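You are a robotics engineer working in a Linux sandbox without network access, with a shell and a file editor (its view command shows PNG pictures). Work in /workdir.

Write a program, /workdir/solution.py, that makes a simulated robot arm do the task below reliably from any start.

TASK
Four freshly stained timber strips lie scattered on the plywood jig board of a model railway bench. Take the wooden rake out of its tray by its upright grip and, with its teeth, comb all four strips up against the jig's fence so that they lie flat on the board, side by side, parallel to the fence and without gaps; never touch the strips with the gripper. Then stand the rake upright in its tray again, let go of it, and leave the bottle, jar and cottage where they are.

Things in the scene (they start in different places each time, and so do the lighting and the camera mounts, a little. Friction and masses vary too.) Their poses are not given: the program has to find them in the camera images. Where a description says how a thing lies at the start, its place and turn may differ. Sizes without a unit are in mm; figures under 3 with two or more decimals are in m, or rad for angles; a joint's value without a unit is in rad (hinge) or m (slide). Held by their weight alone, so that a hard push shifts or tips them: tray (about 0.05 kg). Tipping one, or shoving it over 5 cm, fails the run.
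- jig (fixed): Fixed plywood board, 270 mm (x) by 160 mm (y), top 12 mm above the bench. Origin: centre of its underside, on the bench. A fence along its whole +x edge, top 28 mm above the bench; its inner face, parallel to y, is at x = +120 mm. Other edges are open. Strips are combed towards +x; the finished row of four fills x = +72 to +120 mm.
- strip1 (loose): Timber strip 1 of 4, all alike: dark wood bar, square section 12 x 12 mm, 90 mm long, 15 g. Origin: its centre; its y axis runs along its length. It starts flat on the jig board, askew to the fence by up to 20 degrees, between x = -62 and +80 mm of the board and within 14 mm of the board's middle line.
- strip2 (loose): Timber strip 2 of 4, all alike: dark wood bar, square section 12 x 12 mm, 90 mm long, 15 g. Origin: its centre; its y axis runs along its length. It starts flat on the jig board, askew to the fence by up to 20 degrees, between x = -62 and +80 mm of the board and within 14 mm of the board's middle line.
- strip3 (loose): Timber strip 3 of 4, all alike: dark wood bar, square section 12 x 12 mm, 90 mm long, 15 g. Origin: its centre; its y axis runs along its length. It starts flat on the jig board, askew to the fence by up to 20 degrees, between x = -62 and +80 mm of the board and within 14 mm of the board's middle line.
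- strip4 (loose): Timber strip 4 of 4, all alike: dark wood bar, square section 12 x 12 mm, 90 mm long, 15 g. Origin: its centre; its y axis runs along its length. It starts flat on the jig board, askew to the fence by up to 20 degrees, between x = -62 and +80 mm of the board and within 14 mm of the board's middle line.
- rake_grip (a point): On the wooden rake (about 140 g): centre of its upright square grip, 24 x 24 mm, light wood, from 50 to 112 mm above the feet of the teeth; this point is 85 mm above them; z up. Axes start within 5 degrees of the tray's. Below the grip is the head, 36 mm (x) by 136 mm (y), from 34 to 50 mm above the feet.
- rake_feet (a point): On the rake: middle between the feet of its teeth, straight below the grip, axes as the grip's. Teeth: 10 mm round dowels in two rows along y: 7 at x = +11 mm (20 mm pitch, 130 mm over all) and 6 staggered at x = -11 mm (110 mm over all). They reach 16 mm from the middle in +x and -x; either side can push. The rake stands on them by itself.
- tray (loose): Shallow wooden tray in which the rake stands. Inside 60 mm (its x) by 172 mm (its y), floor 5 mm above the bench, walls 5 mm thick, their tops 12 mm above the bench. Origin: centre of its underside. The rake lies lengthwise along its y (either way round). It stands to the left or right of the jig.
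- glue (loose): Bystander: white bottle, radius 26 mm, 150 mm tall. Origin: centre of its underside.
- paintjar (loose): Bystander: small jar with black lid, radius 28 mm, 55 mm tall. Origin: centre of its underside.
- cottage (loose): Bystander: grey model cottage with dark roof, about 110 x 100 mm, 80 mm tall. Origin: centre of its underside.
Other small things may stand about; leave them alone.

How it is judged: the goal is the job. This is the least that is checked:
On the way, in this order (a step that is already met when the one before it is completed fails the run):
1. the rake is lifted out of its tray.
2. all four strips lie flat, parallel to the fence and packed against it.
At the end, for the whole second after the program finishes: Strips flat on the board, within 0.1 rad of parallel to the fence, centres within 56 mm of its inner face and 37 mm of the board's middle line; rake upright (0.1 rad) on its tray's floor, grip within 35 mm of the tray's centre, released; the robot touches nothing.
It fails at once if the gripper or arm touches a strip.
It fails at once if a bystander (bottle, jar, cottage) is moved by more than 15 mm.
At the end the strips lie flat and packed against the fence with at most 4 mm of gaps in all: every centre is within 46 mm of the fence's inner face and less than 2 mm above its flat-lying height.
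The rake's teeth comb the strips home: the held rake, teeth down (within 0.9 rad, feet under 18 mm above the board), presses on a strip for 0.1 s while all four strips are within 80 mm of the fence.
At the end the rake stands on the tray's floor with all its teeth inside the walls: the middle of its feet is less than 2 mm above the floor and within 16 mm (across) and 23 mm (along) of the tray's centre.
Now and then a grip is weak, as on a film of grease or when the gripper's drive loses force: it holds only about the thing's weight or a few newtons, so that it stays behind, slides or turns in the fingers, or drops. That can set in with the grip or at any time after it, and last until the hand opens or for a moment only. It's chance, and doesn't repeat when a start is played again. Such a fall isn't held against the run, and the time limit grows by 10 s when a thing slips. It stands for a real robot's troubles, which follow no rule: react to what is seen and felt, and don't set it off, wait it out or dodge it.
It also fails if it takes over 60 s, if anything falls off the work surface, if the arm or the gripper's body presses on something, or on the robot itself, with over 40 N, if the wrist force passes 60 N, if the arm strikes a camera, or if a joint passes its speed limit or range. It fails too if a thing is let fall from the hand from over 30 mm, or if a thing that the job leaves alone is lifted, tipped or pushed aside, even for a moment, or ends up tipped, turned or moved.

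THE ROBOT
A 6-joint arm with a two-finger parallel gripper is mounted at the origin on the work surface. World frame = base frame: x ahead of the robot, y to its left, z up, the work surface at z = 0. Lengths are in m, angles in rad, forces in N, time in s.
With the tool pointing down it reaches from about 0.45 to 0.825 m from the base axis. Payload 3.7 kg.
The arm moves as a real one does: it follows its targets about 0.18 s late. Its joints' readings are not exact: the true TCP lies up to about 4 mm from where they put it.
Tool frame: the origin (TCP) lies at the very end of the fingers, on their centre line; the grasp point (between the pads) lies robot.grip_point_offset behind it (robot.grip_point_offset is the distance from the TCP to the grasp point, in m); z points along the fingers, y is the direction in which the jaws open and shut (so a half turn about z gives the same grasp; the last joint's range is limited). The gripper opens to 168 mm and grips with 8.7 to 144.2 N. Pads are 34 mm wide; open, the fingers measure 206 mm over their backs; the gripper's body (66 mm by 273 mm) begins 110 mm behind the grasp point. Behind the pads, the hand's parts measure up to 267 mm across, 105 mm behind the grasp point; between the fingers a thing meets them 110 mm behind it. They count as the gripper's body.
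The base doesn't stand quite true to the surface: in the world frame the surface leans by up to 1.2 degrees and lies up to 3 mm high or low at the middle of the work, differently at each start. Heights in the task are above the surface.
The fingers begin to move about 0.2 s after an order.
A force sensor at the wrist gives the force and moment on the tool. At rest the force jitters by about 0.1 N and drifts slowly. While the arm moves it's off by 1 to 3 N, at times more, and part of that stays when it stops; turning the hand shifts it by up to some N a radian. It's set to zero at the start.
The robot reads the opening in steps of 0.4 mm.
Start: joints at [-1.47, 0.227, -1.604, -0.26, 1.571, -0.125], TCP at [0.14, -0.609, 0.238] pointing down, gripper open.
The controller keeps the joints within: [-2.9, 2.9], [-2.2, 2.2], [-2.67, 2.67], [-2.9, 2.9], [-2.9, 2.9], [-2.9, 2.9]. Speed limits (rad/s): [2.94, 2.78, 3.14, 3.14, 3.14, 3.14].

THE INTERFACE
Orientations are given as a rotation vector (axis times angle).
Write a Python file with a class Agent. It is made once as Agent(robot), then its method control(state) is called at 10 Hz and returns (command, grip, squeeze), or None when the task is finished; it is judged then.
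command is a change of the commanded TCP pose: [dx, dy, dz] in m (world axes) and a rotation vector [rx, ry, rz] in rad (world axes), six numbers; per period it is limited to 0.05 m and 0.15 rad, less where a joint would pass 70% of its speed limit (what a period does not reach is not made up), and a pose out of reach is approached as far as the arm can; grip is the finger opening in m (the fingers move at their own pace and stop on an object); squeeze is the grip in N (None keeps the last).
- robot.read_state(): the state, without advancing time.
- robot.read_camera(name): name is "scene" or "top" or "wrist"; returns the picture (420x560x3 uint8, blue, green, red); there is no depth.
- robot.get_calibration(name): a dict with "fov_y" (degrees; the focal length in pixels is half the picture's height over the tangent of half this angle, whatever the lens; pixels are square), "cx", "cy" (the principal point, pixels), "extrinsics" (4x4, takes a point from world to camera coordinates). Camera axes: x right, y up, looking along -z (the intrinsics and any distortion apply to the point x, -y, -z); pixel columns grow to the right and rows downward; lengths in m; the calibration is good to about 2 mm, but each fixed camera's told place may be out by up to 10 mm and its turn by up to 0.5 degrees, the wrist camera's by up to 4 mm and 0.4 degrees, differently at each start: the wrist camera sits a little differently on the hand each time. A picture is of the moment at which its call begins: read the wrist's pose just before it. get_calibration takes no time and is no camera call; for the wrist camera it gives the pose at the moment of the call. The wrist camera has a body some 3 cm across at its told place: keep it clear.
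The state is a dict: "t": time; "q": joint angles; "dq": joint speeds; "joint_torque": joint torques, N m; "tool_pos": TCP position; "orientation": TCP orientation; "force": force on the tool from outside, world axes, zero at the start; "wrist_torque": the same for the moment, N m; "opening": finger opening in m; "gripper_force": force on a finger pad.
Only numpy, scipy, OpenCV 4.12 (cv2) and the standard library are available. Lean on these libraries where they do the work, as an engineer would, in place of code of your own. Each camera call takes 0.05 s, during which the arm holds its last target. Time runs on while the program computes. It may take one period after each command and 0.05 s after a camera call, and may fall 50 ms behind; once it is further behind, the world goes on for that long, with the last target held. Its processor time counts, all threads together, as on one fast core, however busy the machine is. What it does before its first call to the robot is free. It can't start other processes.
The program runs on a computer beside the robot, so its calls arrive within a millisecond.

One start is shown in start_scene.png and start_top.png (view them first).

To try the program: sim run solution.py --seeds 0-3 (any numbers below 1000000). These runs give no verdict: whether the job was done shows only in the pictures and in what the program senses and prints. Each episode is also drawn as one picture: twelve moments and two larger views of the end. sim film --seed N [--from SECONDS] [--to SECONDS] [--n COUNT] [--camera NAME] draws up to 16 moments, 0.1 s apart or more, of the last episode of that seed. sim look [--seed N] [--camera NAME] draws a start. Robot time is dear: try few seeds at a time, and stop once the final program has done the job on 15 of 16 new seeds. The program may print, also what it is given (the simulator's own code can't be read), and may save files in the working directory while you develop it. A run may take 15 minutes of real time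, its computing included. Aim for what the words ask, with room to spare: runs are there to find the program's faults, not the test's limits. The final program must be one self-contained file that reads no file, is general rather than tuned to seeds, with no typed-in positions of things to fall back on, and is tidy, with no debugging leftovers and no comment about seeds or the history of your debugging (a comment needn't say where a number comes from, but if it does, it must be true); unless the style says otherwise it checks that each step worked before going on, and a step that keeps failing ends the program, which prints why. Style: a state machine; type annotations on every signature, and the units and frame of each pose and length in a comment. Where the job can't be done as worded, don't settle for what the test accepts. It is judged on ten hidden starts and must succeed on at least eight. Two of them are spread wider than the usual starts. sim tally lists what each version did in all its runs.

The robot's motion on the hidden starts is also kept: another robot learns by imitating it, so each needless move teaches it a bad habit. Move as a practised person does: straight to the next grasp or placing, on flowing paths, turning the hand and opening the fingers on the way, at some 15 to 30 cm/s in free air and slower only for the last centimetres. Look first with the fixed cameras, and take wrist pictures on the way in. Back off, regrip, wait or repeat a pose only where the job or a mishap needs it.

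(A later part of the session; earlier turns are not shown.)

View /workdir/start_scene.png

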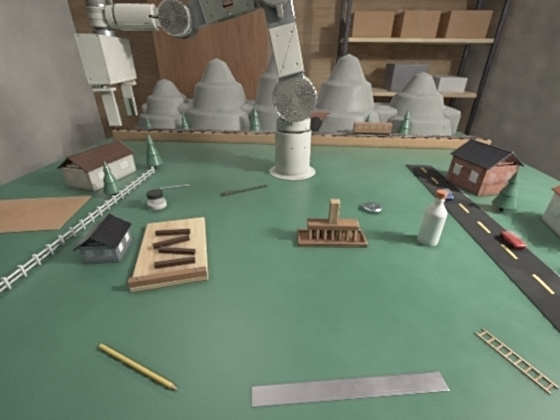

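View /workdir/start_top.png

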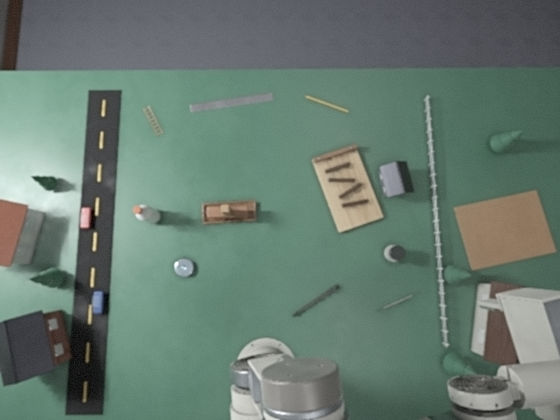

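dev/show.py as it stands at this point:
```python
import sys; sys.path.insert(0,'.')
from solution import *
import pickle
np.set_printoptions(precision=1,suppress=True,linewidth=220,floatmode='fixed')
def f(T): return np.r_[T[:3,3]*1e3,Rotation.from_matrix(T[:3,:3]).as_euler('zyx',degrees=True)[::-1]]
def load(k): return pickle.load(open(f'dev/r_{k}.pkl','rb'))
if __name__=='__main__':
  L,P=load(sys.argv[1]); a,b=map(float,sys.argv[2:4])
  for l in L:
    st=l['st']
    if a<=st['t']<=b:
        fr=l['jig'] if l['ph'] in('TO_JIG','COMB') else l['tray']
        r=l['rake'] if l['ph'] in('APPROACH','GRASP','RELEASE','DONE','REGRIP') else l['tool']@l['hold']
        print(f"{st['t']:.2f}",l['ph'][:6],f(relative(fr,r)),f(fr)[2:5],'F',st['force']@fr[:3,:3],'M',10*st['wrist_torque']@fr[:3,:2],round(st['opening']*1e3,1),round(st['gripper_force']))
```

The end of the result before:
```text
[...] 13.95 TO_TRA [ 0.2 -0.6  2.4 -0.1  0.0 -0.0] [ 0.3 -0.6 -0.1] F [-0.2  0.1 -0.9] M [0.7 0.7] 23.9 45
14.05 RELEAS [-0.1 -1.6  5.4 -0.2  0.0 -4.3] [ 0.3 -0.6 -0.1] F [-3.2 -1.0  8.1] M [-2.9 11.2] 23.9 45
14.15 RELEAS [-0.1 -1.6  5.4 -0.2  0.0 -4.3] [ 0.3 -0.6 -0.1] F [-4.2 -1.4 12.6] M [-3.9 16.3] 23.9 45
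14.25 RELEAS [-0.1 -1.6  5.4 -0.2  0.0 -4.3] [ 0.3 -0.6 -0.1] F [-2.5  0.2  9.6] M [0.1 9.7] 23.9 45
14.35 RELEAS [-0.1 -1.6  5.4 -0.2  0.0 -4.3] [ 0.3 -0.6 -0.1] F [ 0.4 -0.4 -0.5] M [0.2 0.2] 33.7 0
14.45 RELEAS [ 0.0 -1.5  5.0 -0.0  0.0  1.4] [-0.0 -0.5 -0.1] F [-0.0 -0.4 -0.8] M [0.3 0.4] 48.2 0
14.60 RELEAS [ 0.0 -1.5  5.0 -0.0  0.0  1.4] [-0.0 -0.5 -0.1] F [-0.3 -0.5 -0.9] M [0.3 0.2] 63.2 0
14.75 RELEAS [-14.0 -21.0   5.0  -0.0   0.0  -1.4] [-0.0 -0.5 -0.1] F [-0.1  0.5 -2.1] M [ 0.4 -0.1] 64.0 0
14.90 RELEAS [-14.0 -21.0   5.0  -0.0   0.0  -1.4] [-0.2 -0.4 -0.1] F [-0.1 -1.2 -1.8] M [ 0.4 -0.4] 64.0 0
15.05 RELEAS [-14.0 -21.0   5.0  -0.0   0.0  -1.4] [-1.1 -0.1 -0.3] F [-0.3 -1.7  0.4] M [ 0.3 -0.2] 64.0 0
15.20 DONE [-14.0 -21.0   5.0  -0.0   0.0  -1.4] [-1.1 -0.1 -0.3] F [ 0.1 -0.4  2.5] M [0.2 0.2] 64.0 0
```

View /workdir/pics/film_12_3.png

```bash
cd /workdir; cat > dev/ov.py <<'E'
from show import *
L,P=load(sys.argv[1]); W=[p for p in P if p['n']=='wrist']; ims=[]
for t in map(float,sys.argv[2:]):
    p=min(W,key=lambda p:abs(p['st']['t']-t)); v=View(p['im'],p['cal']); o=cv2.resize(cv2.convertScaleAbs(p['im'],alpha=1.2),None,fx=2,fy=2)
    rk=p['rake'] if p['ph'] in('APPROACH','GRASP','RELEASE','DONE','REGRIP') else p['tool']@p['hold']
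    for O,Q,c in((JIG_OUTLINE,p['jig'],(0,0,255)),(TRAY_OUTLINE,p['tray'],(255,0,0)),(RAKE_OUTLINE,rk,(0,255,255))):
        for q in O.seen(v,Q)[1]: cv2.circle(o,(int(q[0]*2+1),int(q[1]*2+1)),1,c,-1)
    o=o[160:660,220:700].copy(); cv2.putText(o,f"{p['st']['t']:.2f} {p['ph']}",(5,20),0,.6,(255,255,255),2); ims.append(o)
while len(ims)%4: ims.append(ims[0]*0)
cv2.imwrite('dev/a.png',np.vstack([np.hstack(ims[i:i+4]) for i in range(0,len(ims),4)]))
E
python3 dev/ov.py 151391 4.1 5.05 6.2 8.6 10.4 11.7 14.6 15.05
```

View /workdir/dev/a.png

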